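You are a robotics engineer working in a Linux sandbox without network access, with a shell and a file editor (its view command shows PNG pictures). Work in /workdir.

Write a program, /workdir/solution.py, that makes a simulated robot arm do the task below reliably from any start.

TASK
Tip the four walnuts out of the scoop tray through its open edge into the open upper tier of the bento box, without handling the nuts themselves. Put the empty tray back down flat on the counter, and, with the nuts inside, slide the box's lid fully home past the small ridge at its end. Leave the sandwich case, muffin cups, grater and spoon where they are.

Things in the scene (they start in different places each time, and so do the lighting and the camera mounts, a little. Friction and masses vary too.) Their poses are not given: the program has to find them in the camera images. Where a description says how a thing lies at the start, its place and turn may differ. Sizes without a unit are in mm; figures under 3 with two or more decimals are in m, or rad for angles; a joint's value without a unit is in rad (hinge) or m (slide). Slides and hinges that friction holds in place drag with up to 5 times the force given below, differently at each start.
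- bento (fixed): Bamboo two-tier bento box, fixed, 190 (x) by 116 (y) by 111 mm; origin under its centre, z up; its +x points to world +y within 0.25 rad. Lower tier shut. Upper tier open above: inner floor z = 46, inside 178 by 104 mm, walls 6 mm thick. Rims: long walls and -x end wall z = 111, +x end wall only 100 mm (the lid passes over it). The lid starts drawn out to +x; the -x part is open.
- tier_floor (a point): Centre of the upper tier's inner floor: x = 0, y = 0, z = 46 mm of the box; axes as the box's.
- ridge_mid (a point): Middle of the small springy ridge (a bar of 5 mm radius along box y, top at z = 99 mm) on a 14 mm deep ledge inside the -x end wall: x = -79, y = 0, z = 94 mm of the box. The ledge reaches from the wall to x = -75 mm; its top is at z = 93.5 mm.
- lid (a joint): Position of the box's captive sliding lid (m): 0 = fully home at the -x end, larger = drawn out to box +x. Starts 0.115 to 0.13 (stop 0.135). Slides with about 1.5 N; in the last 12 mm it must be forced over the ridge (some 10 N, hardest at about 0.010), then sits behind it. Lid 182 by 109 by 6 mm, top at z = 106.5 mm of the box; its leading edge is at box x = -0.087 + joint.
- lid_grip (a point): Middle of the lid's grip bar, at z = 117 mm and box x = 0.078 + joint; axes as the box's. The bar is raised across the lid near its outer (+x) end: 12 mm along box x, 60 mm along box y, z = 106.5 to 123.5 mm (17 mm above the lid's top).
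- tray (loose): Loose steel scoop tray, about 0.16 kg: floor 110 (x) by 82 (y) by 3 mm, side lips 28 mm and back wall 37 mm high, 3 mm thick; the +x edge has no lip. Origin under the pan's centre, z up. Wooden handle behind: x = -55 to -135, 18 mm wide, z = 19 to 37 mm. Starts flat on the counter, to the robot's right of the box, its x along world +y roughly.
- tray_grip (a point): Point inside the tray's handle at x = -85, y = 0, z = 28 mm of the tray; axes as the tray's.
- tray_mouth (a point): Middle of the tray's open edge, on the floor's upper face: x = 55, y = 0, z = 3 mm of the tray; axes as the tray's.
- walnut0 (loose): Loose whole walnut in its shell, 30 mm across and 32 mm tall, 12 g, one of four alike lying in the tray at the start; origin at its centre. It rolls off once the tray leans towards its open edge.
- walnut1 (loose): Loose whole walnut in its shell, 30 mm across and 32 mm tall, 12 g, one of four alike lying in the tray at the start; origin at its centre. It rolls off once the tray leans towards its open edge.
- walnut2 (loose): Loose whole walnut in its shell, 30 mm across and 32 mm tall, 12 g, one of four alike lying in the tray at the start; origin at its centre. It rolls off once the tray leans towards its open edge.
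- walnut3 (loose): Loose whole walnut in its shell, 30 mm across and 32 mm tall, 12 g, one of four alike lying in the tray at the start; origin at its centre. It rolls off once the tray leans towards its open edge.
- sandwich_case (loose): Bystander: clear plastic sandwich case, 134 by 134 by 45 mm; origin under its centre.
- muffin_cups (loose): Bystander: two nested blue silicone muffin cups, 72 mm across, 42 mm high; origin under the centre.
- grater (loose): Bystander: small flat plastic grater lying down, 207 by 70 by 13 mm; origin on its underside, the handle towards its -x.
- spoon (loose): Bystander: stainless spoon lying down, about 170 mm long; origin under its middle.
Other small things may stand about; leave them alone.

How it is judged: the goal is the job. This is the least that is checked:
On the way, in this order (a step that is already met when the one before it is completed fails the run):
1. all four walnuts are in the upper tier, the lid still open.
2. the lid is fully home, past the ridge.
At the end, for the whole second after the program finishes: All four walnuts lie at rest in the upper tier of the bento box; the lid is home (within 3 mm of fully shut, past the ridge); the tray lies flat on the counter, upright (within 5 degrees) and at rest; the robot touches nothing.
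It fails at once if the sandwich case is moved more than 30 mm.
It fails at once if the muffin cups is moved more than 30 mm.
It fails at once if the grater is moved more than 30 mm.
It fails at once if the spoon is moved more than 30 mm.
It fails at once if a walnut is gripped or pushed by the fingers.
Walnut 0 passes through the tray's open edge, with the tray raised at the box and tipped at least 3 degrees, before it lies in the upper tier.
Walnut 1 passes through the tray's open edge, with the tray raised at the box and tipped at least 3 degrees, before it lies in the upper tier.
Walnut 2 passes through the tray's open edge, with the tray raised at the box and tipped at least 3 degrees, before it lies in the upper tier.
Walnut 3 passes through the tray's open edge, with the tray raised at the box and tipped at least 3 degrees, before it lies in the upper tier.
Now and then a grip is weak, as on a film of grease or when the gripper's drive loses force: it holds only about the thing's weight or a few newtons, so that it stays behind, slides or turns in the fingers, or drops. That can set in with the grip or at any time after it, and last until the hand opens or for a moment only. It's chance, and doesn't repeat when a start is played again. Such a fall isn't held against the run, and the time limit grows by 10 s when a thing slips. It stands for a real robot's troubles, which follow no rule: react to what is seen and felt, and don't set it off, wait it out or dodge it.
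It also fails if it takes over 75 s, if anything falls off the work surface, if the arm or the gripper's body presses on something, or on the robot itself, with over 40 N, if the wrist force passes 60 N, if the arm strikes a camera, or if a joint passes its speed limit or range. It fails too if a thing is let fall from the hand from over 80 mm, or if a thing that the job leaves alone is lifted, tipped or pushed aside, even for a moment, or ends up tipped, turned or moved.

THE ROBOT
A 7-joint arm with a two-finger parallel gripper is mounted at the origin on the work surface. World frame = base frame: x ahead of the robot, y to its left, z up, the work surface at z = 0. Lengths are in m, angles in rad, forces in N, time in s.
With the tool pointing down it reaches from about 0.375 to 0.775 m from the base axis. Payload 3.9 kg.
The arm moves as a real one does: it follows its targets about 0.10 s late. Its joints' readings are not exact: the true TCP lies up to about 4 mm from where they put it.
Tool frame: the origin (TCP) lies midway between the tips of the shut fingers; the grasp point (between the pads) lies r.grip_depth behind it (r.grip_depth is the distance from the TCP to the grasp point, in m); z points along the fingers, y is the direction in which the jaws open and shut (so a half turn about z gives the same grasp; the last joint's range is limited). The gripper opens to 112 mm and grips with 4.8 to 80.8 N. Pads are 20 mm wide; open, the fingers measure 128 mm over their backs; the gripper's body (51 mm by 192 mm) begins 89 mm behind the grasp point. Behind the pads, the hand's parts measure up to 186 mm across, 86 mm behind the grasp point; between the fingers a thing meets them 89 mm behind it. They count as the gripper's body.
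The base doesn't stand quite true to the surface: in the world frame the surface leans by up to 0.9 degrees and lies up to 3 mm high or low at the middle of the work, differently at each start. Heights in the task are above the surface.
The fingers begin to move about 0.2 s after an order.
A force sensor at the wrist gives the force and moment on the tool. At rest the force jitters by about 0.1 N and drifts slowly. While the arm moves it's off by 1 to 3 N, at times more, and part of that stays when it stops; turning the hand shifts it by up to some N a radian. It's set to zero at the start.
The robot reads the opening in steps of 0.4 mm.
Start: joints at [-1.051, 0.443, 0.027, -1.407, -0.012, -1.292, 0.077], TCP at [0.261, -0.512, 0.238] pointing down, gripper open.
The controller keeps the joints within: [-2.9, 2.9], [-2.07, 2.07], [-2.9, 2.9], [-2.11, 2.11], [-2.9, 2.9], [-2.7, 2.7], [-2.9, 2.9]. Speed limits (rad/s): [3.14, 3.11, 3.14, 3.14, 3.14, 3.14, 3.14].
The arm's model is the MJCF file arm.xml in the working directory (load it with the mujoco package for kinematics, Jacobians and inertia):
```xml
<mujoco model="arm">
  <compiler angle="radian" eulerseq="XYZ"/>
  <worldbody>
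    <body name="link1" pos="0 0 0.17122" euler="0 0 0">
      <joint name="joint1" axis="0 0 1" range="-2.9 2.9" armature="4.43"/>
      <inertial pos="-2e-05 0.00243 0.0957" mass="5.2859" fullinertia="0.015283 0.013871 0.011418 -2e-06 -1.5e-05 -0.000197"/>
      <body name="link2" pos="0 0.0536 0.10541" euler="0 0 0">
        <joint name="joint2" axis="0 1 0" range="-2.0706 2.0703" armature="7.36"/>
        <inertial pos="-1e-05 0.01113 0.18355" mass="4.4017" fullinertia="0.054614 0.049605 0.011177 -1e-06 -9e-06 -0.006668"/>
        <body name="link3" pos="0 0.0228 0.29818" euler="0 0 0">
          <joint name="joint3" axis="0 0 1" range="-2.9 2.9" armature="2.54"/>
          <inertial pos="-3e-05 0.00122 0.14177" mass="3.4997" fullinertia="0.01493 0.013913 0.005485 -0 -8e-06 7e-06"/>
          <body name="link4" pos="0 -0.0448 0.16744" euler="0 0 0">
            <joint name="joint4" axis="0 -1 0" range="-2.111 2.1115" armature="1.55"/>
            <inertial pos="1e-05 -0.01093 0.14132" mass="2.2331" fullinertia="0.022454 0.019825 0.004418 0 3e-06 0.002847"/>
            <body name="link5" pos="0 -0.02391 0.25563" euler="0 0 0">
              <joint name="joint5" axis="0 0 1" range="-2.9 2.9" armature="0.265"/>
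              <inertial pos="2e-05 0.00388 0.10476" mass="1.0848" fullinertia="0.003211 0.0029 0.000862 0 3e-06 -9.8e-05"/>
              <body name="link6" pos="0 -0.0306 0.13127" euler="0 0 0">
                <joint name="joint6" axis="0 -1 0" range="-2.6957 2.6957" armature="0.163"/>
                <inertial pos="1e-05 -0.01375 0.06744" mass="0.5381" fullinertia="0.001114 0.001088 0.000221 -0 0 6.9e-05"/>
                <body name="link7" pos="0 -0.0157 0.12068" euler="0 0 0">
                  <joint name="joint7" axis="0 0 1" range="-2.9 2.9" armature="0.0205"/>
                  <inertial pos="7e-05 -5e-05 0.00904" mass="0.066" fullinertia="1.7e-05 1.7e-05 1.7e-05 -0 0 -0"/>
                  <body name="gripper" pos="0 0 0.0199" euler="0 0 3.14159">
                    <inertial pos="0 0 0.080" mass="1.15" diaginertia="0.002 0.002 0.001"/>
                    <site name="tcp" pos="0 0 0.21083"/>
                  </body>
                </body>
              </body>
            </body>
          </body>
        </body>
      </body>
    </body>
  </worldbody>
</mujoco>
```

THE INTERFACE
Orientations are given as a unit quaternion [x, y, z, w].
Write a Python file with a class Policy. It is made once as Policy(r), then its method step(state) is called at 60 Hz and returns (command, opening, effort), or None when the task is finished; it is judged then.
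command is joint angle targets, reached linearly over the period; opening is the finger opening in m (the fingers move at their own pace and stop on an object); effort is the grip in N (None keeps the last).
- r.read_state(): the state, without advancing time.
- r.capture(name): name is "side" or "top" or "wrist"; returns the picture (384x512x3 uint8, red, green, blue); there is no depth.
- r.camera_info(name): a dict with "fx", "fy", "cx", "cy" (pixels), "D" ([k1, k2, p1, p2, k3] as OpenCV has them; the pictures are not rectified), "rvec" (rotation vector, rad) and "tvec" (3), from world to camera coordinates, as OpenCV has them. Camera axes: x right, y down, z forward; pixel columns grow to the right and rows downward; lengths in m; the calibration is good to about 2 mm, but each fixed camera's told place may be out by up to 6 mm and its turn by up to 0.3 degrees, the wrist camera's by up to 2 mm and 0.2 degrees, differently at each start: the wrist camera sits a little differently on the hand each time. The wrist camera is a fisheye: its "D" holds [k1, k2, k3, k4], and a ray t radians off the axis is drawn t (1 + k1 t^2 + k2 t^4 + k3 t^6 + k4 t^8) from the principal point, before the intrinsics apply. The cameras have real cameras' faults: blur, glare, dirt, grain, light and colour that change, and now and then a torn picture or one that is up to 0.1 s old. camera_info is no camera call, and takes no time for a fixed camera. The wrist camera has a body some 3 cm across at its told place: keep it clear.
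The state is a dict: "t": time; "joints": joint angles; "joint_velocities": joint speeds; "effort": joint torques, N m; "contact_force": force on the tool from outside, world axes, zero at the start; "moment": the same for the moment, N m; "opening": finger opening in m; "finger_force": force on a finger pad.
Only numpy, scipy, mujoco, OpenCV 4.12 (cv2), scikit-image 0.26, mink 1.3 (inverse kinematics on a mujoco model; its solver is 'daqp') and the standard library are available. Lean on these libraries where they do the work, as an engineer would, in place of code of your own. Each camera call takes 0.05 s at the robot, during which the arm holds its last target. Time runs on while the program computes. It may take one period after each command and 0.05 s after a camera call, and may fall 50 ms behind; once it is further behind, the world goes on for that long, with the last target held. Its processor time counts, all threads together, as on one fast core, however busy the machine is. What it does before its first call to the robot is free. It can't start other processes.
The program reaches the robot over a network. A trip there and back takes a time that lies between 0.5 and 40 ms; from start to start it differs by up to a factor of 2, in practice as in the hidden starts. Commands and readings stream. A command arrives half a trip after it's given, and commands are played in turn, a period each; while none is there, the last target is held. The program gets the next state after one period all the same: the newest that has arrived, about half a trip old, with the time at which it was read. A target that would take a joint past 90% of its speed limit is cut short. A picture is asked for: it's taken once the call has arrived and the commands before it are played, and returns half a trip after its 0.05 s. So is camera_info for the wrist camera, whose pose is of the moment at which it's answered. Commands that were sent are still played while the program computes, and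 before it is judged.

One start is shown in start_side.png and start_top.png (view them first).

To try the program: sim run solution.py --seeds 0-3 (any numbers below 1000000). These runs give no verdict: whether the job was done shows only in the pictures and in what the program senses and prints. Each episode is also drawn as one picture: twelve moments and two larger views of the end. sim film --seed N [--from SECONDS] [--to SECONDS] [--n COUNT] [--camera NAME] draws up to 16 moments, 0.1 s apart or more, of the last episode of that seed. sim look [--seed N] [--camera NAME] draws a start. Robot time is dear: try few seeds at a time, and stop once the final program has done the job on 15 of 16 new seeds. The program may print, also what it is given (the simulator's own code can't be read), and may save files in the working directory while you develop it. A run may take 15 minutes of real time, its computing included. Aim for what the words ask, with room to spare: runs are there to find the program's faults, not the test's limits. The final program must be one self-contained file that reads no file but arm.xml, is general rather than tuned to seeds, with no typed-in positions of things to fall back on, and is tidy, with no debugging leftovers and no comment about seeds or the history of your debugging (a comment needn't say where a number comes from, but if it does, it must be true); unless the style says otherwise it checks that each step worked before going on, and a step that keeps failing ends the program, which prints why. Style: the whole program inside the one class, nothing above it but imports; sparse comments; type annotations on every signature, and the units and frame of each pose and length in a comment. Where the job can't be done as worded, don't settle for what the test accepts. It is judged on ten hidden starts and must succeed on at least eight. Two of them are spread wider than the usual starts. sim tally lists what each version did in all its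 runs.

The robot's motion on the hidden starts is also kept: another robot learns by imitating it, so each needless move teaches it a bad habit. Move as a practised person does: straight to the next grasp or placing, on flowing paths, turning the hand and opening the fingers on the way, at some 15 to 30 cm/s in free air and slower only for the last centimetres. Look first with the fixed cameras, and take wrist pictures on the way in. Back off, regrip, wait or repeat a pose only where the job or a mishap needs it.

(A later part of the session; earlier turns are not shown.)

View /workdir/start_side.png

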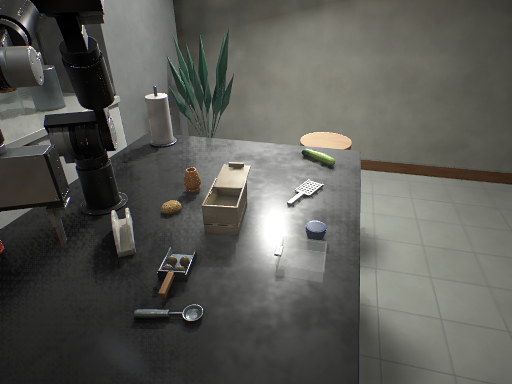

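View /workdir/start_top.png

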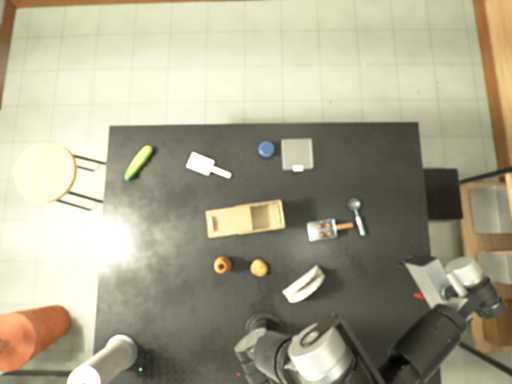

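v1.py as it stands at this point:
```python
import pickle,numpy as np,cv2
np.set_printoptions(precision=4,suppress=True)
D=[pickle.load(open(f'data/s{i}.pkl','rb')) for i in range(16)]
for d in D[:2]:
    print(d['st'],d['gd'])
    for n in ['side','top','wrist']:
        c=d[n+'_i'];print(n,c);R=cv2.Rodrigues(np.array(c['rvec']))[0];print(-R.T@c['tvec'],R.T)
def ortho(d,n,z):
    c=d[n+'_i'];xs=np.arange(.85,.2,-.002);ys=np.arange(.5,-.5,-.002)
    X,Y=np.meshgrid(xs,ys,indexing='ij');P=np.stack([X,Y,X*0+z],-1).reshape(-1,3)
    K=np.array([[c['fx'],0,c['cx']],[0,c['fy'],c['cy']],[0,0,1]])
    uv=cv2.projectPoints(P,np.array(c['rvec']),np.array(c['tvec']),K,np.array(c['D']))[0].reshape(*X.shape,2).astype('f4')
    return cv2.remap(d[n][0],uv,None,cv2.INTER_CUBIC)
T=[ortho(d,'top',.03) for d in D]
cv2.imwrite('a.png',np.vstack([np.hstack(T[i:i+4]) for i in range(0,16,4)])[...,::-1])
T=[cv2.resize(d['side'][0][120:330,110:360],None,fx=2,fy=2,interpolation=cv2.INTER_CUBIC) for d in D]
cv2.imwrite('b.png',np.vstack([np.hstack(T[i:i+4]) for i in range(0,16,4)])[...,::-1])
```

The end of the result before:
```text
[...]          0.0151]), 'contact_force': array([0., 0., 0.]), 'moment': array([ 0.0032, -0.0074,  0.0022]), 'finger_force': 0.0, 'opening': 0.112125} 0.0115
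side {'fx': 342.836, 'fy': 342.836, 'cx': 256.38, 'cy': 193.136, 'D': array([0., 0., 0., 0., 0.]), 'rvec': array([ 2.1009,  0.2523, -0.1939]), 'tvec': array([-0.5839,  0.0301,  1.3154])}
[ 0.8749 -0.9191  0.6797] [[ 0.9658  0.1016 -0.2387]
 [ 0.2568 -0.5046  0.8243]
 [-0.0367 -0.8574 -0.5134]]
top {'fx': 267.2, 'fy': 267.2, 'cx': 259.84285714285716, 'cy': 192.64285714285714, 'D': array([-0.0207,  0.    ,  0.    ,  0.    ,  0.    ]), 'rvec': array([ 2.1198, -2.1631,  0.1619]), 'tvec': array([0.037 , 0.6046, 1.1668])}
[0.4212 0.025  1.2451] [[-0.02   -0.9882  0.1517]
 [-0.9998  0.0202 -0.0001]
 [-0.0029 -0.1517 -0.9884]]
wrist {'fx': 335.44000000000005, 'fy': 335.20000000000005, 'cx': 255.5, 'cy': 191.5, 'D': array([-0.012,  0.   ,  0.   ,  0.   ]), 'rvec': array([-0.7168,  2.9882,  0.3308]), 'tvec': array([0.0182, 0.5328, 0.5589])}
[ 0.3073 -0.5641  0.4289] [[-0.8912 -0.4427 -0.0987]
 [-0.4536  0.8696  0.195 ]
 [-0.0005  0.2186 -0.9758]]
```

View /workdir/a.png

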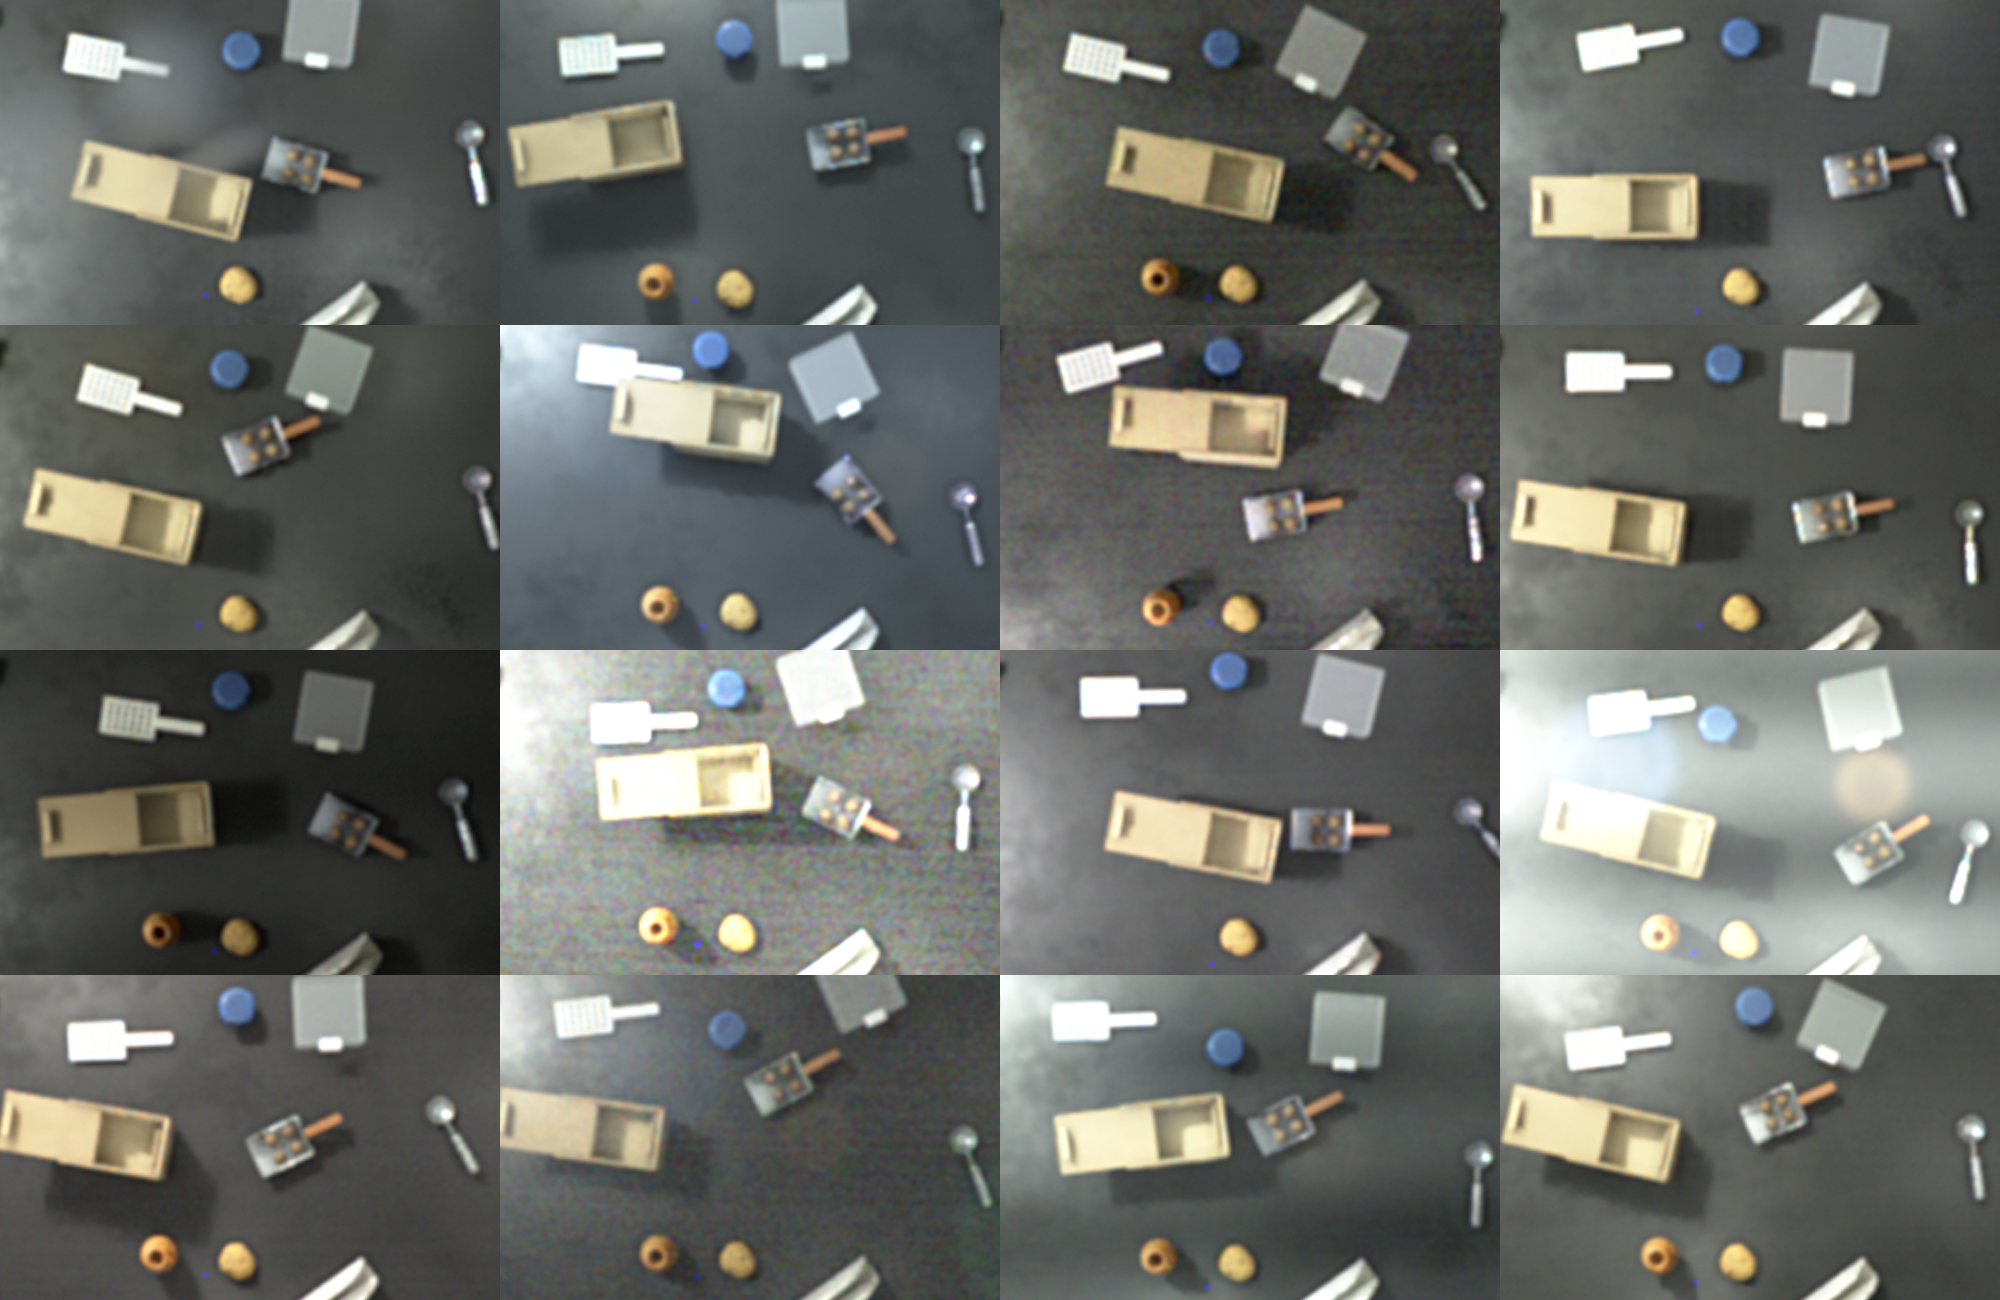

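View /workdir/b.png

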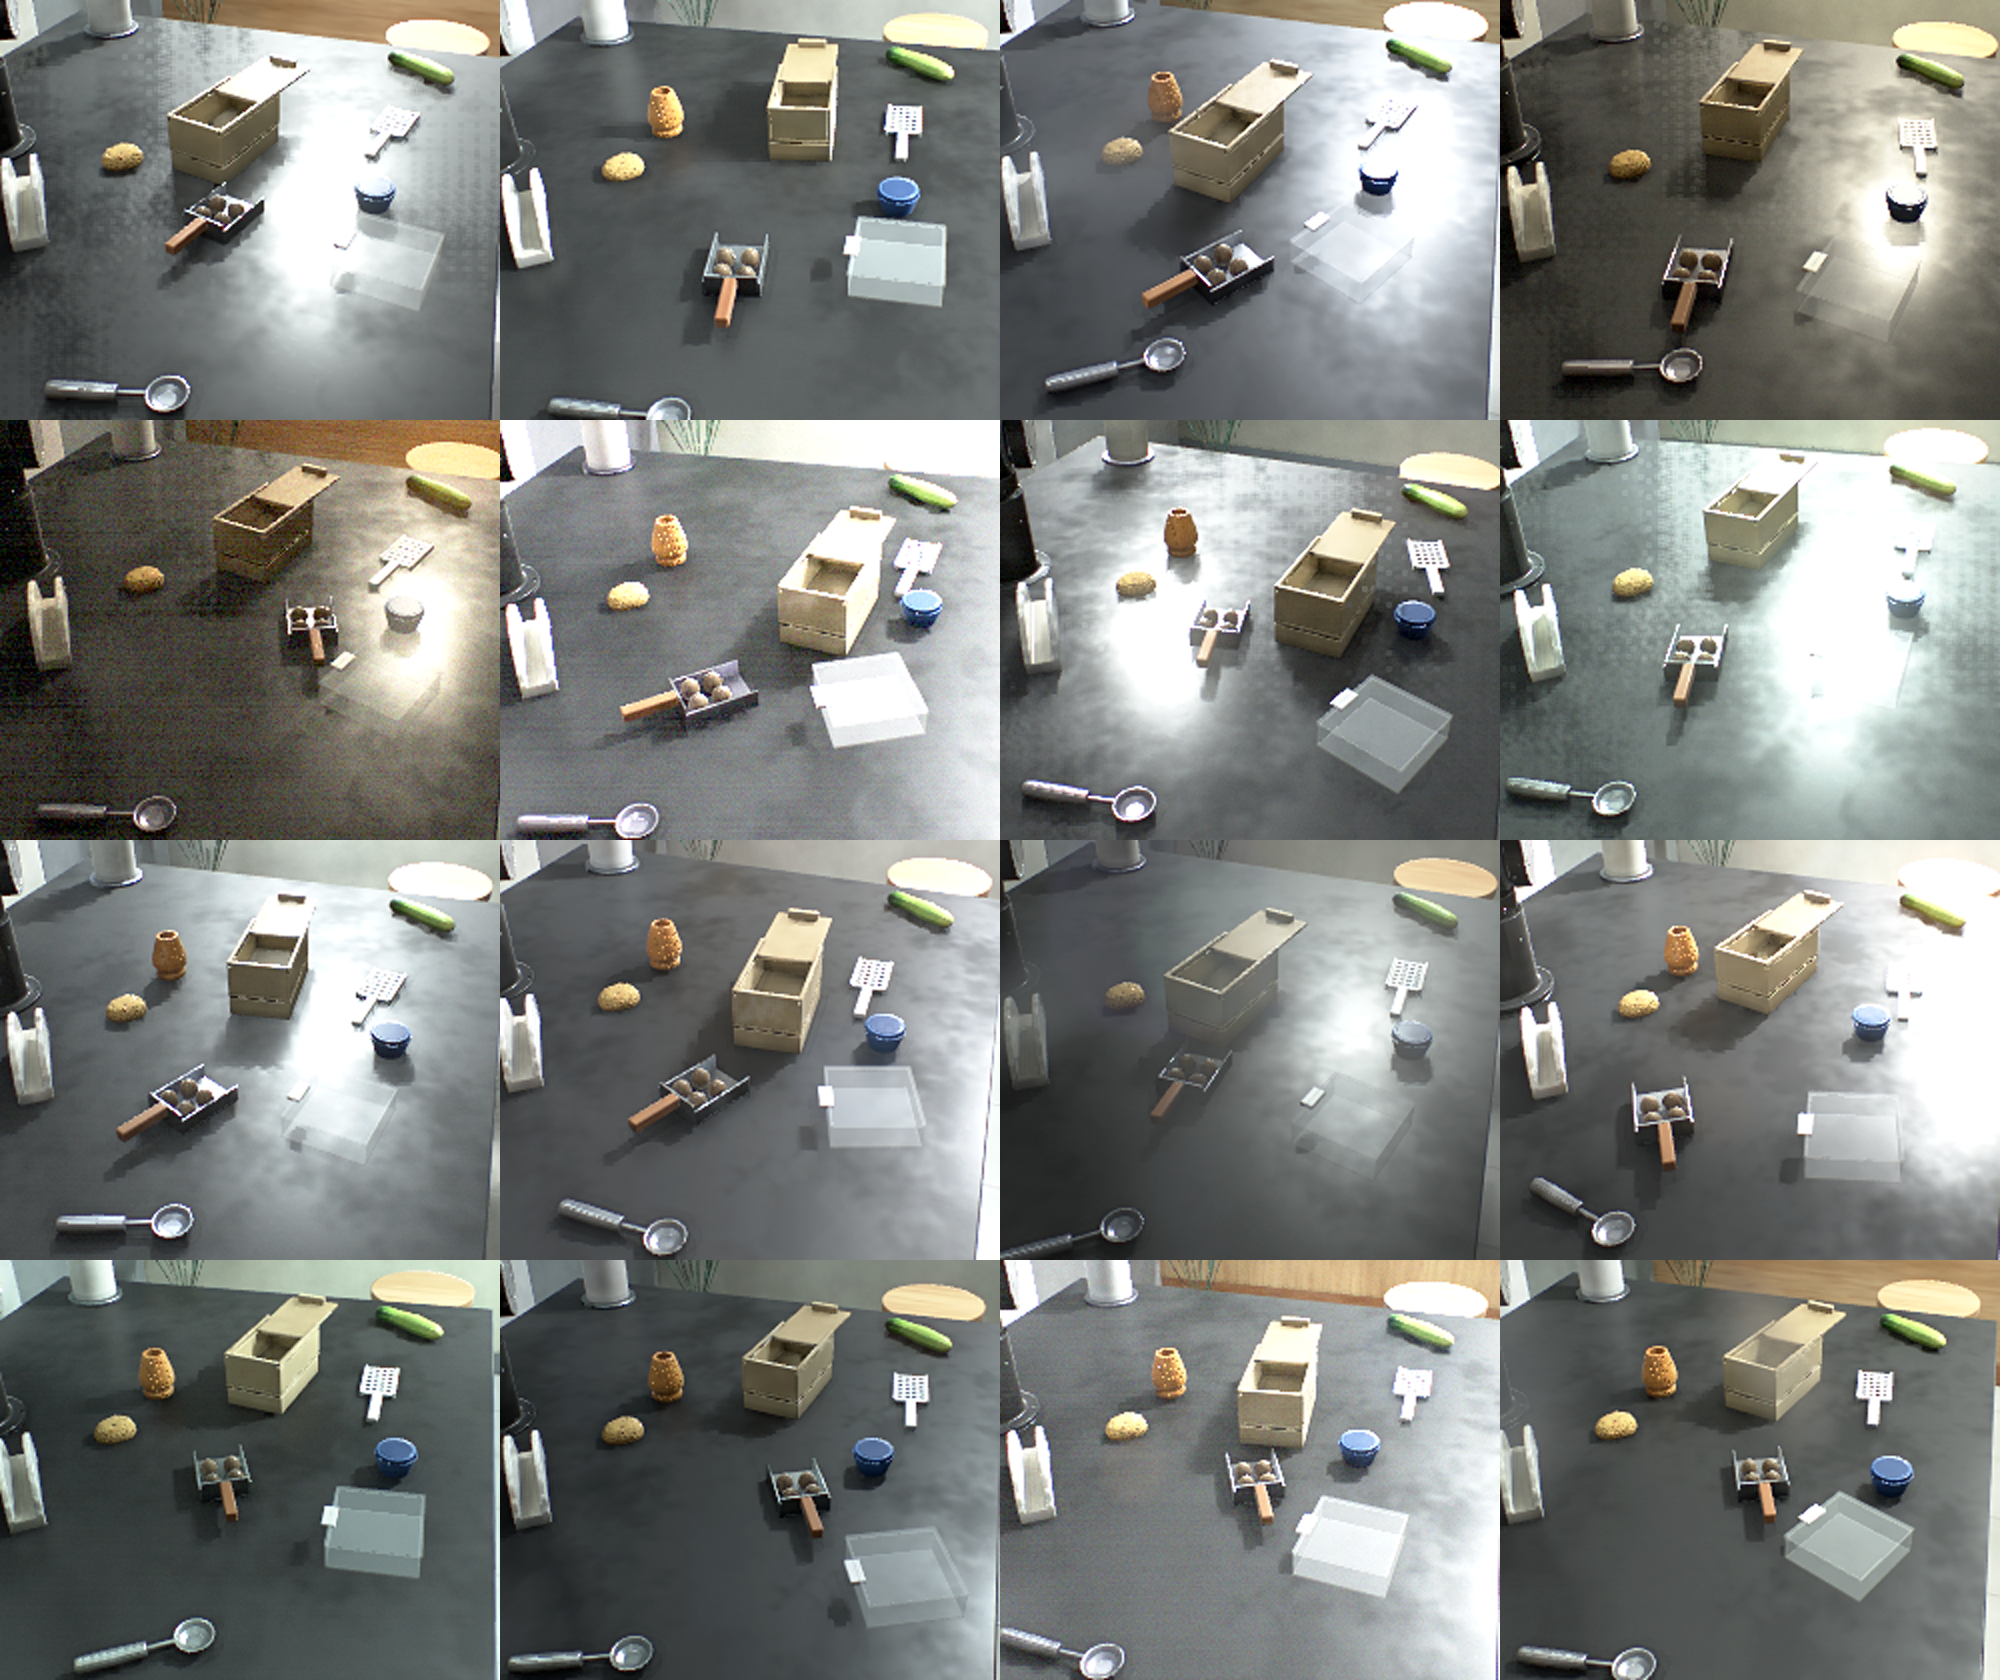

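```bash
cd /workdir; cat > vis.py <<'E'
from typing import Any, Callable, Generator, Optional, Sequence

import cv2
import mink
import mujoco
import numpy as np
from scipy import ndimage
from scipy.spatial.transform import Rotation


class Policy:
    # Cuboids as (x0, x1, y0, y1, z0, z1), m, in the thing's own frame.
    TRAY = np.array([[-135, -55, -9, 9, 19, 37], [-55, 55, -41, 41, 0, 3], [-55, -52, -41, 41, 0, 37],
                     [-55, 55, -41, -38, 0, 28], [-55, 55, 38, 41, 0, 28]]) / 1000
    BOX = np.array([[-95, 95, -58, -52, 0, 111], [-95, 95, 52, 58, 0, 111], [-95, -89, -58, 58, 0, 111],
                    [89, 95, -58, 58, 0, 100], [-89, 89, -52, 52, 1, 46]]) / 1000
    LID = np.array([[-87, 95, -54.5, 54.5, 100.5, 106.5], [72, 84, -30, 30, 106.5, 123.5]]) / 1000

    @staticmethod
    def pose(x: float = 0, y: float = 0, z: float = 0, yaw: float = 0, pitch: float = 0,
             roll: float = 0) -> np.ndarray:
        out = np.eye(4)
        out[:3, :3] = Rotation.from_euler("ZYX", [yaw, pitch, roll]).as_matrix()
        out[:3, 3] = x, y, z
        return out

    @staticmethod
    def coords(pose: np.ndarray) -> np.ndarray:
        return np.r_[pose[:3, 3], Rotation.from_matrix(pose[:3, :3]).as_euler("ZYX")]

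    @staticmethod
    def apply(pose: np.ndarray, points: np.ndarray) -> np.ndarray:
        return np.asarray(points) @ pose[:3, :3].T + pose[:3, 3]

    @staticmethod
    def make_view(image, info):
        to_camera = np.eye(4)
        to_camera[:3, :3] = Rotation.from_rotvec(np.array(info["rvec"])).as_matrix()
        to_camera[:3, 3] = info["tvec"]
        return {"image": cv2.GaussianBlur(image.astype(np.float32), (0, 0), 0.7), "to_camera": to_camera,
                "K": np.array([[info["fx"], 0, info["cx"]], [0, info["fy"], info["cy"]], [0, 0, 1]]), "D": np.array(info["D"], float)}

    def project(self, view: dict, points: np.ndarray) -> np.ndarray:
        local = self.apply(view["to_camera"], points.reshape(-1, 3))
        local[:, 2] = np.maximum(local[:, 2], 1e-3)
        lens = cv2.fisheye if len(view["D"]) == 4 else cv2
        pixels = lens.projectPoints(local[:, None], np.zeros(3), np.zeros(3), view["K"], view["D"])[0]
        return pixels.reshape(*points.shape[:-1], 2)

    @staticmethod
    def sample(view: dict, pixels: np.ndarray) -> np.ndarray:
        return cv2.remap(view["image"], pixels.astype(np.float32), None, cv2.INTER_LINEAR,
                         borderMode=cv2.BORDER_REPLICATE)

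    @staticmethod
    def edges(solids: np.ndarray) -> tuple[np.ndarray, np.ndarray]:
        pieces, owners = [], []
        for owner, solid in enumerate(solids):
            corners = np.stack(np.meshgrid(*solid.reshape(3, 2), indexing="ij"), -1)
            for axis in range(3):
                for a, b in np.moveaxis(corners, axis, 2).reshape(4, 2, 3):
                    knots = np.linspace(a, b, round(np.linalg.norm(b - a) / 0.018) + 1)
                    pieces += zip(knots[:-1], knots[1:])
                    owners += [owner] * (len(knots) - 1)
        return np.array(pieces), np.array(owners)

    @staticmethod
    def hidden(points: np.ndarray, eye: np.ndarray, solids: np.ndarray) -> np.ndarray:
        bounds = solids.reshape(-1, 3, 2) + [2e-4, -2e-4]
        cuts = (bounds - points[:, None, :, None]) / (eye - points + 1e-12)[:, None, :, None]
        enter, leave = cuts.min(3).max(2), cuts.max(3).min(2)
        return (leave > np.maximum(enter, 0)).any(1)

    def fit(self, views, solids, guess, spread, sliding=0, blockers=None, rounds=2):
        pieces, owners = self.edges(solids)
        slides = (owners >= len(solids) - sliding)[:, None, None] * np.array([1.0, 0, 0])
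        spread = np.asarray(spread, float)
        rng = np.random.default_rng(0)

        def place(p):
            return self.apply(guess @ self.pose(*p[:6]), pieces + slides * p[6])

        best = np.zeros(7)
        for rnd in range(rounds):
            width = spread * 0.35 ** rnd
            world = place(best)
            nudged = np.stack([place(best + 1e-4 * e).mean(1) for e in np.eye(7)] + [world.mean(1)])
            profiles, slopes = [], []
            R = 40
            for view in views:
                eye = np.linalg.inv(view["to_camera"] @ guess @ self.pose(*best[:6]))[:3, 3]
                ends = self.project(view, world)
                along = ends[:, 1] - ends[:, 0]
                length = np.linalg.norm(along, axis=1)
                keep = ~self.hidden(pieces.mean(1), eye, solids) & (length > 1.5)
                keep &= ((ends > 3) & (ends < [508, 258 if len(view["D"]) == 4 else 380])).all((1, 2))
                ends, along, length = ends[keep], along[keep], length[keep]
                normal = along[:, ::-1] * [1, -1] / length[:, None]
                mids = self.project(view, nudged[:, keep])
                slopes.append(((mids[:7] - mids[7]) * normal).sum(2).T / 1e-4)
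                pixels = (ends[:, None, None, 0] + along[:, None, None] * np.linspace(0.1, 0.9, 5)[:, None, None]
                          + normal[:, None, None] * np.arange(-R - 1, R + 2)[:, None])
                strip = self.sample(view, pixels.reshape(-1, 2 * R + 3, 2)).reshape(len(ends), 5, -1, 3).mean(1)
                step = np.log(strip[:, 2:] + 25) - np.log(strip[:, :-2] + 25)
                grey = step.mean(2, keepdims=True)
                edge = np.linalg.norm(grey + 2.5 * (step - grey), axis=2)
                edge = edge / (edge + 0.25)
                profiles.append(edge - ndimage.uniform_filter1d(edge, 13, axis=1))
            profile, slope = np.vstack(profiles), np.vstack(slopes)
            profile[:, [0, -1]] = 0
            fine = ndimage.zoom(profile, (1, (8 * R + 1) / (2 * R + 1)), order=1) if False else cv2.resize(profile, None, fx=5, fy=1, interpolation=cv2.INTER_CUBIC)
            rows = np.arange(len(fine)) * fine.shape[1]
            mean, cov = best, np.diag(width ** 2)
            for count in ((1500, 500, 300, 200, 200, 200) if rnd == 0 else (300, 200, 200, 200, 200, 200)):
                trials = rng.multivariate_normal(mean, cov, count)
                trials[0] = mean
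                cols = np.clip((trials - best) @ slope.T * 5 + fine.shape[1] / 2, 0, fine.shape[1] - 1).astype(int)
                score = fine.ravel()[rows + cols].mean(1)
                cost = 0.002 * ((trials / (spread + 1e-6)) ** 2).sum(1) - score
                order = np.argsort(cost)[:20]
                mean, cov = trials[order[:5]].mean(0), 1.3 * np.cov(trials[order].T)
            best = mean
        return guess @ self.pose(*best[:6]), best[6], float(score[order[0]])

    def search(self, views, solids, height, yaws, wood):
        cell = 0.004
        grid = np.stack(np.meshgrid(np.arange(0.15, 0.95, cell), np.arange(-0.62, 0.66, cell), [height], indexing="ij"), -1)[:, :, 0]
        field = 0
        for view in views:
            coarse = self.project(view, grid)
            flat = np.log(self.sample(view, coarse) + 25)
            grey = flat.mean(2, keepdims=True)
            gx, gy = np.gradient(grey + 2 * (flat - grey), axis=(0, 1))
            turn = ((gx + 1j * gy) ** 2).sum(2)
            turn /= (gx ** 2 + gy ** 2).sum(2) + 0.01
            warm = flat[..., 0] - flat[..., 2]
            warm = np.tanh(4 * (warm - np.median(warm)))
            field = field + np.dstack([turn.real, turn.imag, warm]).astype(np.float32) / len(views)
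        field = cv2.GaussianBlur(field, (0, 0), 0.8)
        pieces, owners = self.edges(solids)
        pieces = pieces[(pieces[:, :, 2] == solids[owners, 5:]).all(1) & (abs(pieces[:, 0, 2] - height) < 0.007)]
        points = np.linspace(pieces[:, 0], pieces[:, 1], 4, endpoint=False).reshape(-1, 3)
        along = np.tile(pieces[:, 1] - pieces[:, 0], (4, 1))
        half = int(np.linalg.norm(points[:, :2], axis=1).max() / cell) + 4
        offsets = np.stack(np.meshgrid(*[np.arange(-half, half + 1) * cell] * 2, indexing="ij"), -1)
        found = []
        for yaw in yaws:
            turn = self.pose(yaw=yaw)
            template = np.zeros((2 * half + 1, 2 * half + 1, 3), np.float32)
            i, j = np.round(self.apply(turn, points)[:, :2].T / cell).astype(int) + half
            angle = 2 * (np.arctan2(along[:, 1], along[:, 0]) + yaw)
            np.add.at(template, (i, j), -np.c_[np.cos(angle), np.sin(angle), 0 * angle] / len(points))
            local = offsets @ turn[:2, :2]
            inside = ((local > wood[[0, 2]]) & (local < wood[[1, 3]])).all(2)
            around = ndimage.binary_dilation(inside, iterations=4) & ~inside
            template[..., 2] = 0.5 * (inside / inside.sum() - around / around.sum())
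            score = sum(cv2.filter2D(field[..., k], -1, template[..., k], borderType=cv2.BORDER_CONSTANT) for k in range(3))
            peak = np.unravel_index(score.argmax(), score.shape)
            found.append((float(score[peak]), *grid[peak][:2], yaw))
        return sorted(found, reverse=True)

    def bento(self, lid):
        return np.vstack([self.BOX, self.LID + [lid, lid, 0, 0, 0, 0]])
E
cat > draw.py <<'E'
import numpy as np,cv2
def draw(P,view,items,s=3,crop=None):
    im=cv2.resize(view['image'].clip(0,255).astype('u1'),None,fx=s,fy=s,interpolation=cv2.INTER_CUBIC)
    for solids,T in items:
        pc,_=P.edges(solids);eye=np.linalg.inv(view['to_camera']@T)[:3,3]
        pc=pc[~P.hidden(pc.mean(1),eye,solids)]
        for a,b in (P.project(view,P.apply(T,pc))+.5)*s-.5:
            a,b=a*.8+b*.2,a*.2+b*.8
            cv2.line(im,tuple((a*16).astype(int)),tuple((b*16).astype(int)),(0,255,0),1,cv2.LINE_AA,4)
    if crop is not None:
        c=P.project(view,np.array([crop[0]]))[0]*s
        im=cv2.getRectSubPix(im,crop[1],(float(round(c[0]))+.5,float(round(c[1]))+.5))
    return im
def sheet(T,n,f):
    T=T+[T[0]*0]*(-len(T)%n)
    cv2.imwrite(f,np.vstack([np.hstack(T[i:i+n]) for i in range(0,len(T),n)])[...,::-1])
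E
cat > v2.py <<'E'
import pickle,numpy as np,cv2,time
from vis import Policy
from draw import *
np.set_printoptions(precision=4,suppress=True,linewidth=200);cv2.setNumThreads(1)
P=Policy();A=[];B=[]
for i in range(16):
    d=pickle.load(open(f'data/s{i}.pkl','rb'))
    V=[P.make_view(d[n][0],d[n+'_i']) for n in ['top','side']]
    t=time.time()
    b=P.search(V,P.bento(.122),.108,np.pi/2+np.arange(-.42,.43,.06),np.array([-.095,.217,-.058,.058]))[0]
    tr=P.search(V,P.TRAY,.033,np.pi/2+np.arange(-1.4,1.41,.1),P.TRAY[0])[0]
    t1=time.time()
    Tb,l,sb=P.fit(V,P.bento(.122),P.pose(b[1],b[2],0,b[3]),[.007,.007,.005,.04,0,0,.006],2)
    Tt,_,st=P.fit(V,P.TRAY,P.pose(tr[1],tr[2],0,tr[3]),[.006,.006,.004,.07,0,0,0])
    print(i,np.array(b),P.coords(Tb)[:4],round(l+.122,4),round(sb,3),'|',np.array(tr),P.coords(Tt)[:4],round(st,3),round(t1-t,2),round(time.time()-t1,2))
    c=(Tb[:3,3]+Tt[:3,3])/2+[0,0.02,.05]
    it=[(P.bento(.122+l),Tb),(P.TRAY,Tt)]
    A.append(draw(P,V[0],it,3,(c,(600,300))));B.append(draw(P,V[1],it,3,(c,(400,480))))
sheet(A,3,'a.png');sheet(B,4,'b.png')
E
OMP_NUM_THREADS=1 python v2.py
```

View /workdir/b.png

```text
0 [0.6041 0.446  0.116  1.2708] [0.4459 0.1042 0.0031 1.3048] 0.1302 0.233 | [ 0.6657  0.522  -0.088   1.2708] [ 0.5179 -0.0912  0.0059  1.2721] 0.191 0.94 0.08
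1 [0.7819 0.566  0.232  1.7508] [ 0.5646  0.2317 -0.0049  1.7135] 0.1232 0.251 | [ 0.6526  0.566  -0.184   1.7708] [ 0.5635 -0.1812 -0.0111  1.7541] 0.237 0.74 0.07
2 [0.7704 0.482  0.044  1.3308] [0.4824 0.0466 0.0025 1.3612] 0.1218 0.21 | [ 0.6676  0.574  -0.22    0.9708] [ 0.5741 -0.2204  0.0004  0.958 ] 0.175 0.71 0.07
3 [0.7482 0.442  0.192  1.5708] [ 0.4421  0.1944 -0.0084  1.5865] 0.1244 0.239 | [ 0.7612  0.51   -0.22    1.7708] [ 0.5074 -0.2141 -0.0059  1.7997] 0.215 0.7 0.07
4 [0.743  0.45   0.204  1.3308] [0.4487 0.1993 0.0032 1.3389] 0.1253 0.198 | [ 0.6807  0.606  -0.008   1.9708] [ 0.6073 -0.0064 -0.0067  1.9752] 0.176 0.58 0.05
5 [0.6123 0.642  0.044  1.4508] [0.6462 0.041  0.0067 1.4383] 0.1212 0.243 | [ 0.6191  0.522  -0.204   0.6708] [ 0.5227 -0.2019 -0.0034  0.6783] 0.196 0.56 0.05
6 [0.7925 0.642  0.044  1.5108] [0.6403 0.0357 0.0015 1.4903] 0.1306 0.221 | [ 0.5986  0.47   -0.04    1.7708] [ 0.4736 -0.0404 -0.0015  1.7339] 0.198 0.63 0.06
7 [0.5973 0.438  0.224  1.3908] [0.4428 0.2224 0.002  1.4284] 0.1251 0.21 | [ 0.7518  0.466  -0.152   1.7708] [ 0.4644 -0.1477 -0.0057  1.7666] 0.218 0.6 0.06
8 [0.6708 0.506  0.176  1.6308] [ 0.5096  0.1692 -0.0038  1.6669] 0.132 0.248 | [ 0.7255  0.502  -0.188   1.0708] [ 0.5012 -0.1905 -0.0014  1.0682] 0.191 0.67 0.05
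9 [0.6183 0.57   0.064  1.6308] [0.57   0.0563 0.0038 1.6392] 0.1297 0.221 | [ 0.6618  0.534  -0.176   1.0708] [ 0.5331 -0.1743  0.0042  1.1062] 0.142 0.57 0.05
10 [0.5589 0.462  0.056  1.3908] [0.4675 0.0414 0.0125 1.4056] 0.1271 0.205 | [ 0.6123  0.49   -0.132   1.5708] [ 0.4899 -0.1363  0.0028  1.5627] 0.161 0.74 0.07
11 [0.5241 0.47   0.172  1.3308] [0.478  0.1712 0.0011 1.3448] 0.1196 0.19 | [ 0.6962  0.45   -0.236   2.0708] [ 0.4473 -0.2384 -0.0019  2.1251] 0.204 0.58 0.05
12 [0.7375 0.502  0.256  1.3308] [0.5053 0.2541 0.0014 1.3722] 0.1246 0.287 | [ 0.7053  0.498  -0.06    2.0708] [ 0.5001 -0.0636  0.0015  2.0494] 0.223 0.59 0.07
13 [0.6245 0.526  0.264  1.4508] [0.523  0.2601 0.0088 1.4146] 0.1199 0.246 | [ 0.6793  0.626  -0.056   2.0708] [ 0.6279 -0.0561  0.0017  2.0208] 0.199 0.68 0.05
14 [0.723  0.53   0.144  1.6908] [ 0.5307  0.1396 -0.0043  1.679 ] 0.129 0.256 | [ 0.7157  0.546  -0.068   2.0708] [ 0.5489 -0.0657 -0.0051  2.0483] 0.219 0.66 0.05
15 [0.6718 0.51   0.24   1.3308] [ 0.5128  0.2399 -0.0002  1.3302] 0.1249 0.252 | [ 0.7615  0.574  -0.048   1.9708] [ 0.5738 -0.048  -0.0022  1.9932] 0.246 0.7 0.07
```

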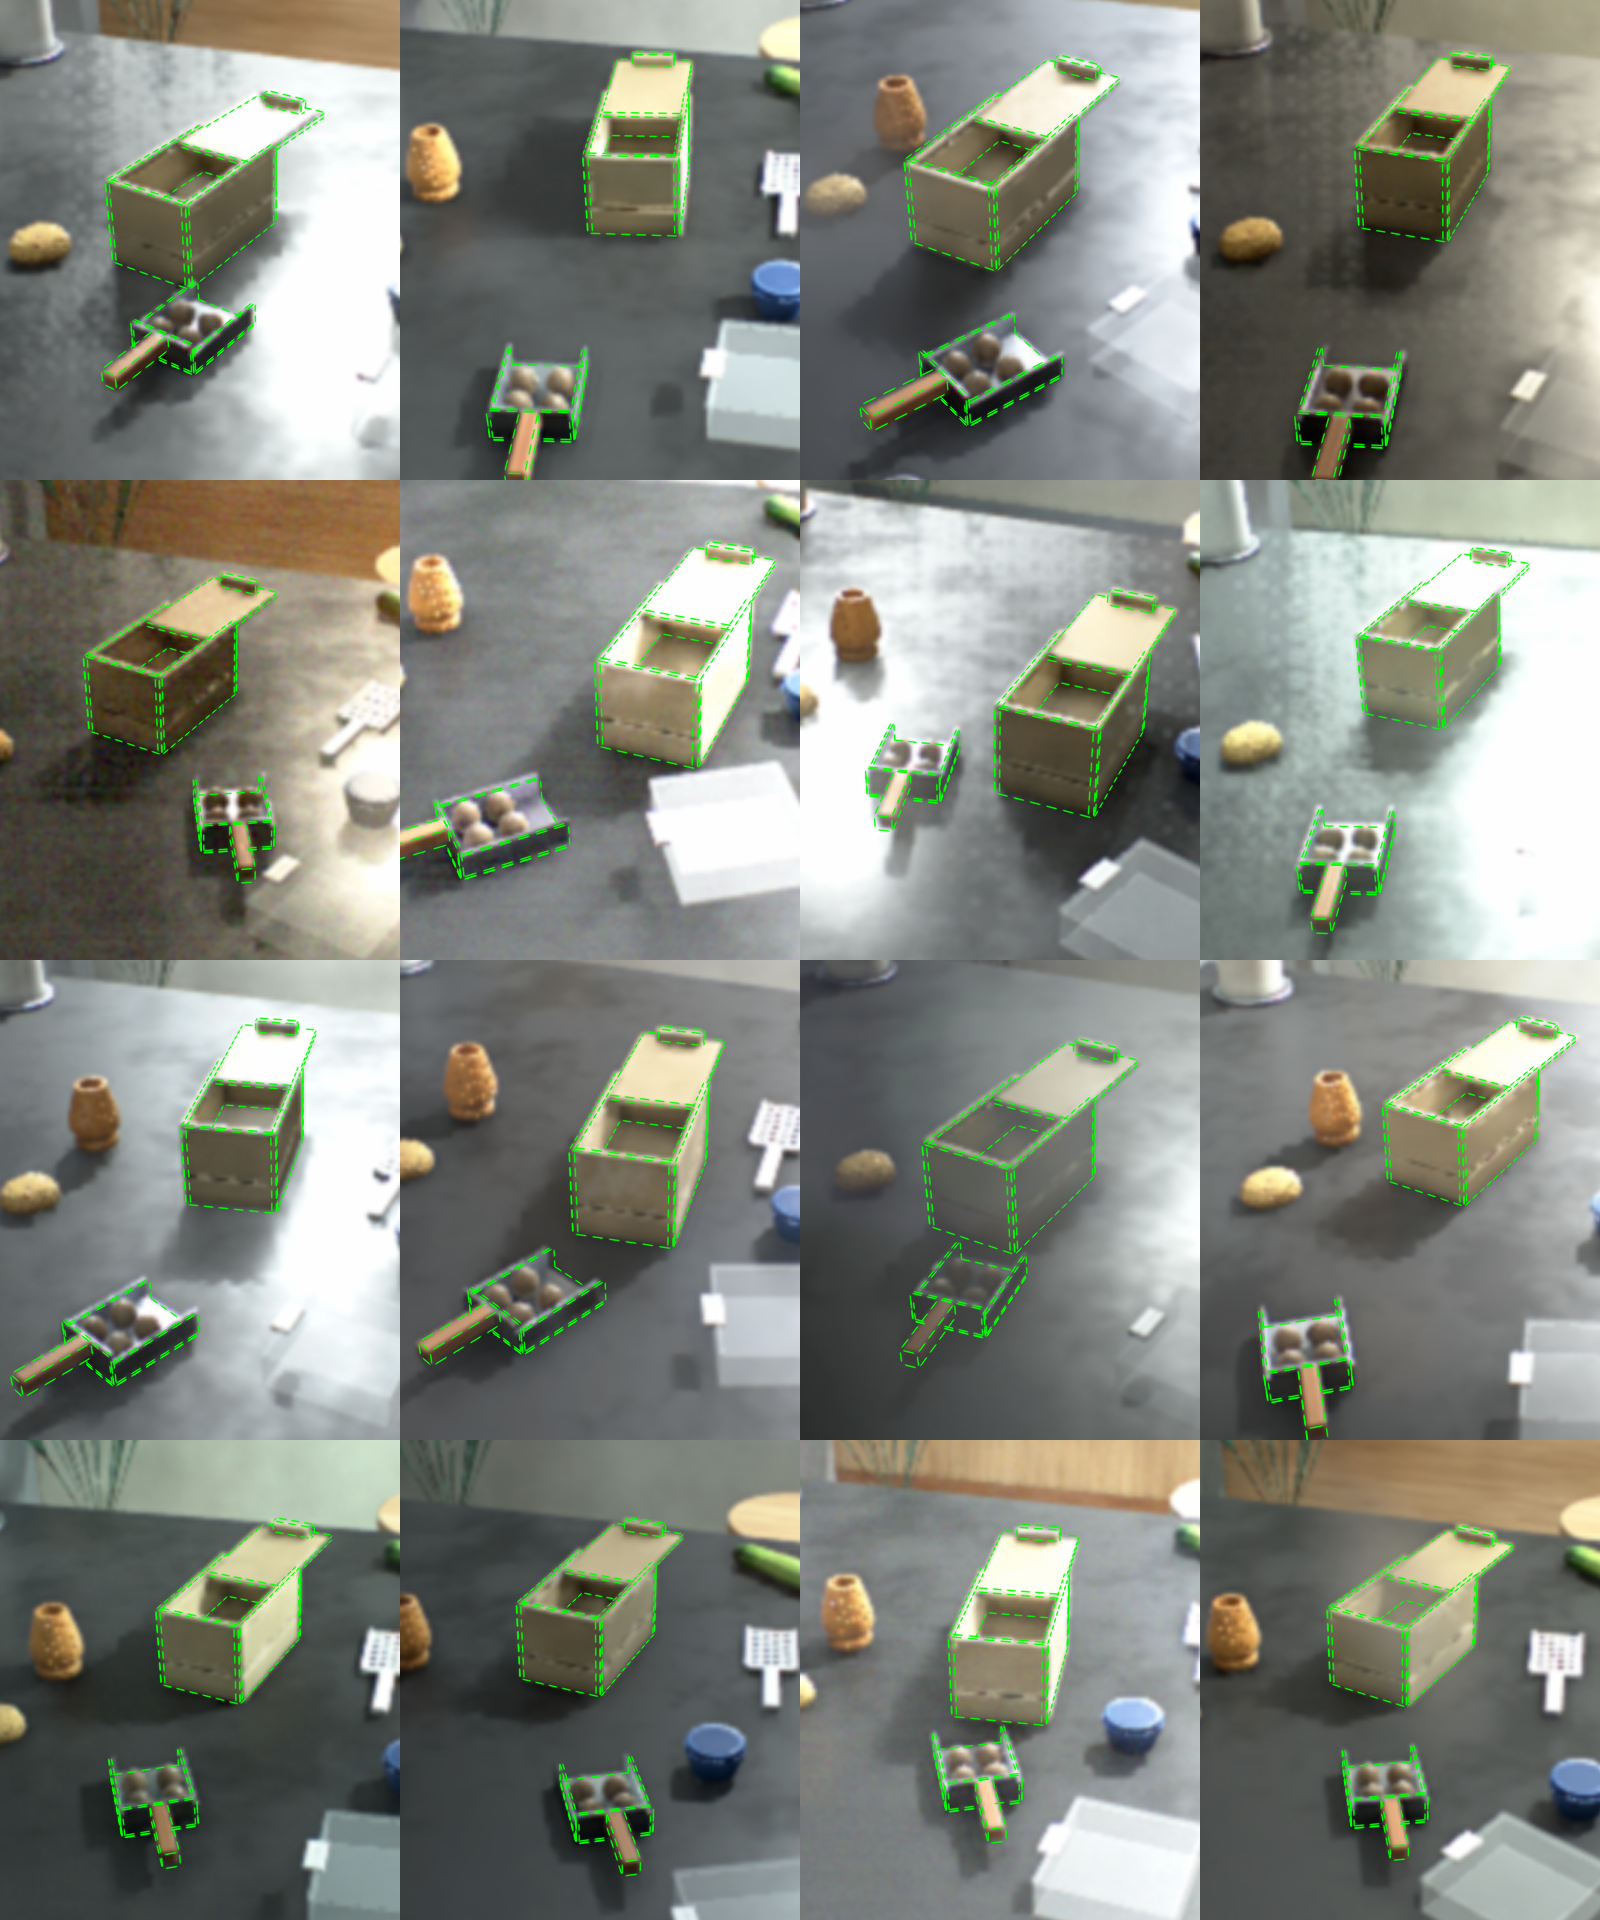

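```bash
cd /workdir; python - <<'E'
import mujoco,numpy as np,pickle,cv2
np.set_printoptions(precision=4,suppress=True)
m=mujoco.MjModel.from_xml_path('arm.xml');d=mujoco.MjData(m)
D=pickle.load(open('data/s0.pkl','rb'));d.qpos=D['st']['joints'];mujoco.mj_forward(m,d)
T=np.eye(4);T[:3,:3]=d.site_xmat[0].reshape(3,3);T[:3,3]=d.site_xpos[0];print(T)
c=D['wrist_i'];C=np.eye(4);C[:3,:3]=cv2.Rodrigues(c['rvec'])[0];C[:3,3]=c['tvec'];print(np.linalg.inv(C@T))
E
cat vis.py > ex.py; cat >> ex.py <<'E'

    def __init__(self, r):
        cv2.setNumThreads(1)
        self.r = r
        model = mujoco.MjModel.from_xml_path("arm.xml")
        self.arm = mink.Configuration(model)
        self.sensed = mink.Configuration(model)
        self.reach = mink.FrameTask("tcp", "site", 1.0, 0.3, lm_damping=1e-3)
        self.posture = mink.PostureTask(model, np.array([0, 0, 3, 0, 3, 0, 1]) * 1e-3, gain=0.03)
        self.posture.set_target(np.zeros(7))
        self.limits = [mink.ConfigurationLimit(model, gain=0.1, min_distance_from_limits=0.06),
                       mink.VelocityLimit(model, {f"joint{i}": 2.4 for i in range(1, 8)})]
        self.tcp_in_hand = self.pose(z=-r.grip_depth, pitch=np.pi)
        self.opening, self.effort = 0.112, 60.0
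        self.job = self.run()
        self.log=[];self.pics=[]

    def step(self, state):
        self.state = state
        try:
            next(self.job)
        except StopIteration:
            import pickle,time
            k=time.time_ns();pickle.dump((self.log,self.pics),open(f'/workdir/data/r_{k}.pkl','wb'));print('LOG',k)
            return None
        self.log.append((state,self.target.copy(),self.coords(self.hand())))
        return self.arm.q, self.opening, self.effort

    def hand(self):
        self.sensed.update(np.array(self.state["joints"]))
        return self.sensed.get_transform_frame_to_world("tcp", "site").as_matrix() @ np.linalg.inv(self.tcp_in_hand)

    def aim(self, target):
        self.target = target
        self.reach.set_target(mink.SE3.from_matrix(self.pose(*target) @ self.tcp_in_hand))
        v = mink.solve_ik(self.arm, [self.reach, self.posture], 1 / 60, "daqp", damping=1e-6, limits=self.limits)
        self.arm.integrate_inplace(v, 1 / 60)

    def move(self, legs, stop=None, blend=0.5):
        path = [self.target]
        for pose, speed in legs:
            goal = self.coords(pose)
            d = goal - path[-1]
            time = max(np.linalg.norm(d[:3]) / speed, abs(d[3]) / 1.6, 0.13 * np.linalg.norm(d[4:]) / speed)
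            path += list(np.linspace(path[-1], goal, int(time * 60) + 2)[1:])
        window = np.hanning(int(blend * 60))
        path = np.pad(path, [(len(window) // 2,) * 2, (0, 0)], "edge")
        for t in ndimage.convolve1d(path, window / window.sum(), axis=0, mode="nearest"):
            if stop and stop():
                return True
            self.aim(t)
            yield
        return False

    def hold(self, s):
        for _ in range(int(s * 60)):
            self.aim(self.target)
            yield

    def look(self, n, tag=''):
        im=self.r.capture(n);info=self.r.camera_info(n)
        self.pics.append((tag,n,im,info,self.hand(),self.state['t'],getattr(self,'box',None),getattr(self,'tray',None)))
        return self.make_view(im,info)

    def run(self):
        np.set_printoptions(precision=4,suppress=True,linewidth=200)
        P=self;pose=self.pose
        self.arm.update(np.array(self.state["joints"]))
        cam=np.linalg.inv(self.make_view(np.zeros((4,4,3)),self.r.camera_info('wrist'))['to_camera']@self.hand())
        if cam[0,3]<0: self.tcp_in_hand = self.pose(z=-self.r.grip_depth, roll=np.pi);print('roll')
        self.target = self.coords(self.hand())
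        V=[self.look('top'),self.look('side')]
        b=P.search(V,P.bento(.122),.108,np.pi/2+np.arange(-.42,.43,.06),np.array([-.095,.217,-.058,.058]))[0]
        tr=P.search(V,P.TRAY,.033,np.pi/2+np.arange(-1.4,1.41,.1),P.TRAY[0])[0]
        self.box,l,sb=P.fit(V,P.bento(.122),P.pose(b[1],b[2],0,b[3]),[.007,.007,.005,.04,0,0,.006],2)
        self.tray,_,st=P.fit(V,P.TRAY,P.pose(tr[1],tr[2],0,tr[3]),[.006,.006,.004,.07,0,0,0])
        print(self.coords(self.box),l,self.coords(self.tray))
        G=pose(-.078,0,.028)
        self.opening=.042
        yield from self.move([(pose(z=.12)@self.tray@G,.28),(pose(z=.055)@self.tray@G,.2)])
        yield from self.hold(.2)
        self.tray,_,st=P.fit([self.look('wrist','hover')],P.TRAY,self.tray,[.006,.006,.006,.04,0,0,0])
        print(self.coords(self.tray),st)
        yield from self.move([(self.tray@G,.1)])
        yield from self.hold(.2)
        self.look('wrist','down')
        self.opening=0
        yield from self.hold(1)
        self.look('wrist','gripped')
        T=self.tray@G
        M=pose(-.055)@G
        ready=self.box@pose(-.12,0,.15,0,-.1)@M
        yield from self.move([(T@pose(z=.004,pitch=-.08),.04)])
        yield from self.hold(.5)
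        yield from self.move([(T@pose(z=.135,pitch=-.1),.2),(ready,.2)])
        yield from self.hold(.2)
        self.box,l,sb=P.fit([self.look('wrist','ready')],P.bento(.122),self.box,[.006,.006,.006,.02,0,0,.006],2)
        print(self.coords(self.box),l,sb)
        yield from self.move([(self.box@pose(-.055,0,.13,0,-.03)@M,.12)])
        yield from self.hold(.2)
        self.look('wrist','over')
        yield from self.move([(self.box@pose(-.055,0,.108,0,.42)@M,.04)])
        yield from self.hold(.2)
        self.look('wrist','poured');self.look('side','poured')
        yield from self.move([(ready,.2)])
        yield from self.hold(.2)
        self.look('wrist','back')
        yield from self.move([(T@pose(z=.135),.2),(T@pose(z=.012),.2)])
        f0=self.state['contact_force'][2]
        yield from self.move([(T@pose(z=-.004),.02)],lambda:self.state['contact_force'][2]-f0>4)
        self.opening=.04
        yield from self.hold(.6)
        x=.122+l+.084+.01
        yield from self.move([(T@pose(z=.14),.25),(self.box@pose(x+.015,0,.165),.28)])
        self.opening=.02
        yield from self.hold(.2)
        self.look('wrist','lid')
        yield from self.move([(self.box@pose(x+.015,0,.124),.1)])
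        f0=self.state['contact_force']
        yield from self.move([(self.box@pose(.115,0,.124),.1),(self.box@pose(.080,0,.124),.02)],lambda:np.linalg.norm(self.state['contact_force']-f0)>28)
        print(self.coords(np.linalg.inv(self.box)@self.hand()))
        yield from self.move([(self.box@pose(.1,0,.124),.1),(self.box@pose(.1,0,.2),.1)],blend=.2)
        yield from self.hold(.2)
        self.look('wrist','end');self.look('side','end');self.look('top','end')
E
cat > go.sh <<'E'
#!/bin/bash
sim run $1 --seeds $2 > out.txt 2>&1; cat out.txt | grep -v 'LOG\|printed:'
awk '/^seed/{s=$2;sub(":","",s)} /LOG/{print "mv data/r_"$2".pkl data/run"s".pkl"}' out.txt | sh
E
chmod +x go.sh; ./go.sh ex.py 1-2
```

```text
[[ 0.4537 -0.8912 -0.0006  0.2607]
 [-0.8912 -0.4537  0.0013 -0.5121]
 [-0.0014 -0.0001 -1.      0.2378]
 [ 0.      0.      0.      1.    ]]
[[-0.0001 -0.9761 -0.2172  0.0672]
 [ 1.      0.     -0.0004 -0.018 ]
 [ 0.0004 -0.2172  0.9761 -0.1911]
 [ 0.      0.      0.      1.    ]]
seed 1: ran (30.12 s, 0.81 s of it while the program computed)
  peaks (forces smoothed over 0.04 s; joint_speed as a share of its limit): {'wrist_N': 28.83, 'joint_speed': 0.41}
    roll
    [ 0.5643  0.2324 -0.0055  1.7148  0.      0.    ] 0.0007575172852618875 [ 0.5636 -0.1819 -0.0098  1.7524  0.      0.    ]
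    [ 0.5677 -0.1849 -0.0063  1.7433  0.      0.    ] 0.08434586226940155
    [ 0.5598  0.2326 -0.0073  1.7134  0.      0.    ] -7.256826232579288e-07 0.025793276727199554
    [ 0.093  -0.0003  0.1245  0.0096 -0.0136 -0.0066]
seed 2: ran (27.56 s, 0.5 s of it while the program computed)
  peaks (forces smoothed over 0.04 s; joint_speed as a share of its limit): {'wrist_N': 26.04, 'joint_speed': 0.54}
    roll
    [0.4827 0.0459 0.003  1.3582 0.     0.    ] 0.0002348449356119772 [ 0.574  -0.2205  0.0011  0.9591  0.      0.    ]
    [ 0.5658 -0.2219  0.0118  0.949   0.      0.    ] 0.12676255404949188
    [0.4784 0.0465 0.0079 1.3514 0.     0.    ] -0.00010598578296694434 0.03937935456633568
    [ 0.0878  0.0001  0.1243  0.0073 -0.0093 -0.0041]
seed 1 drawn, picture: /workdir/pics/film_18_1.png
seed 2 drawn, picture: /workdir/pics/film_18_2.png
2 run
```

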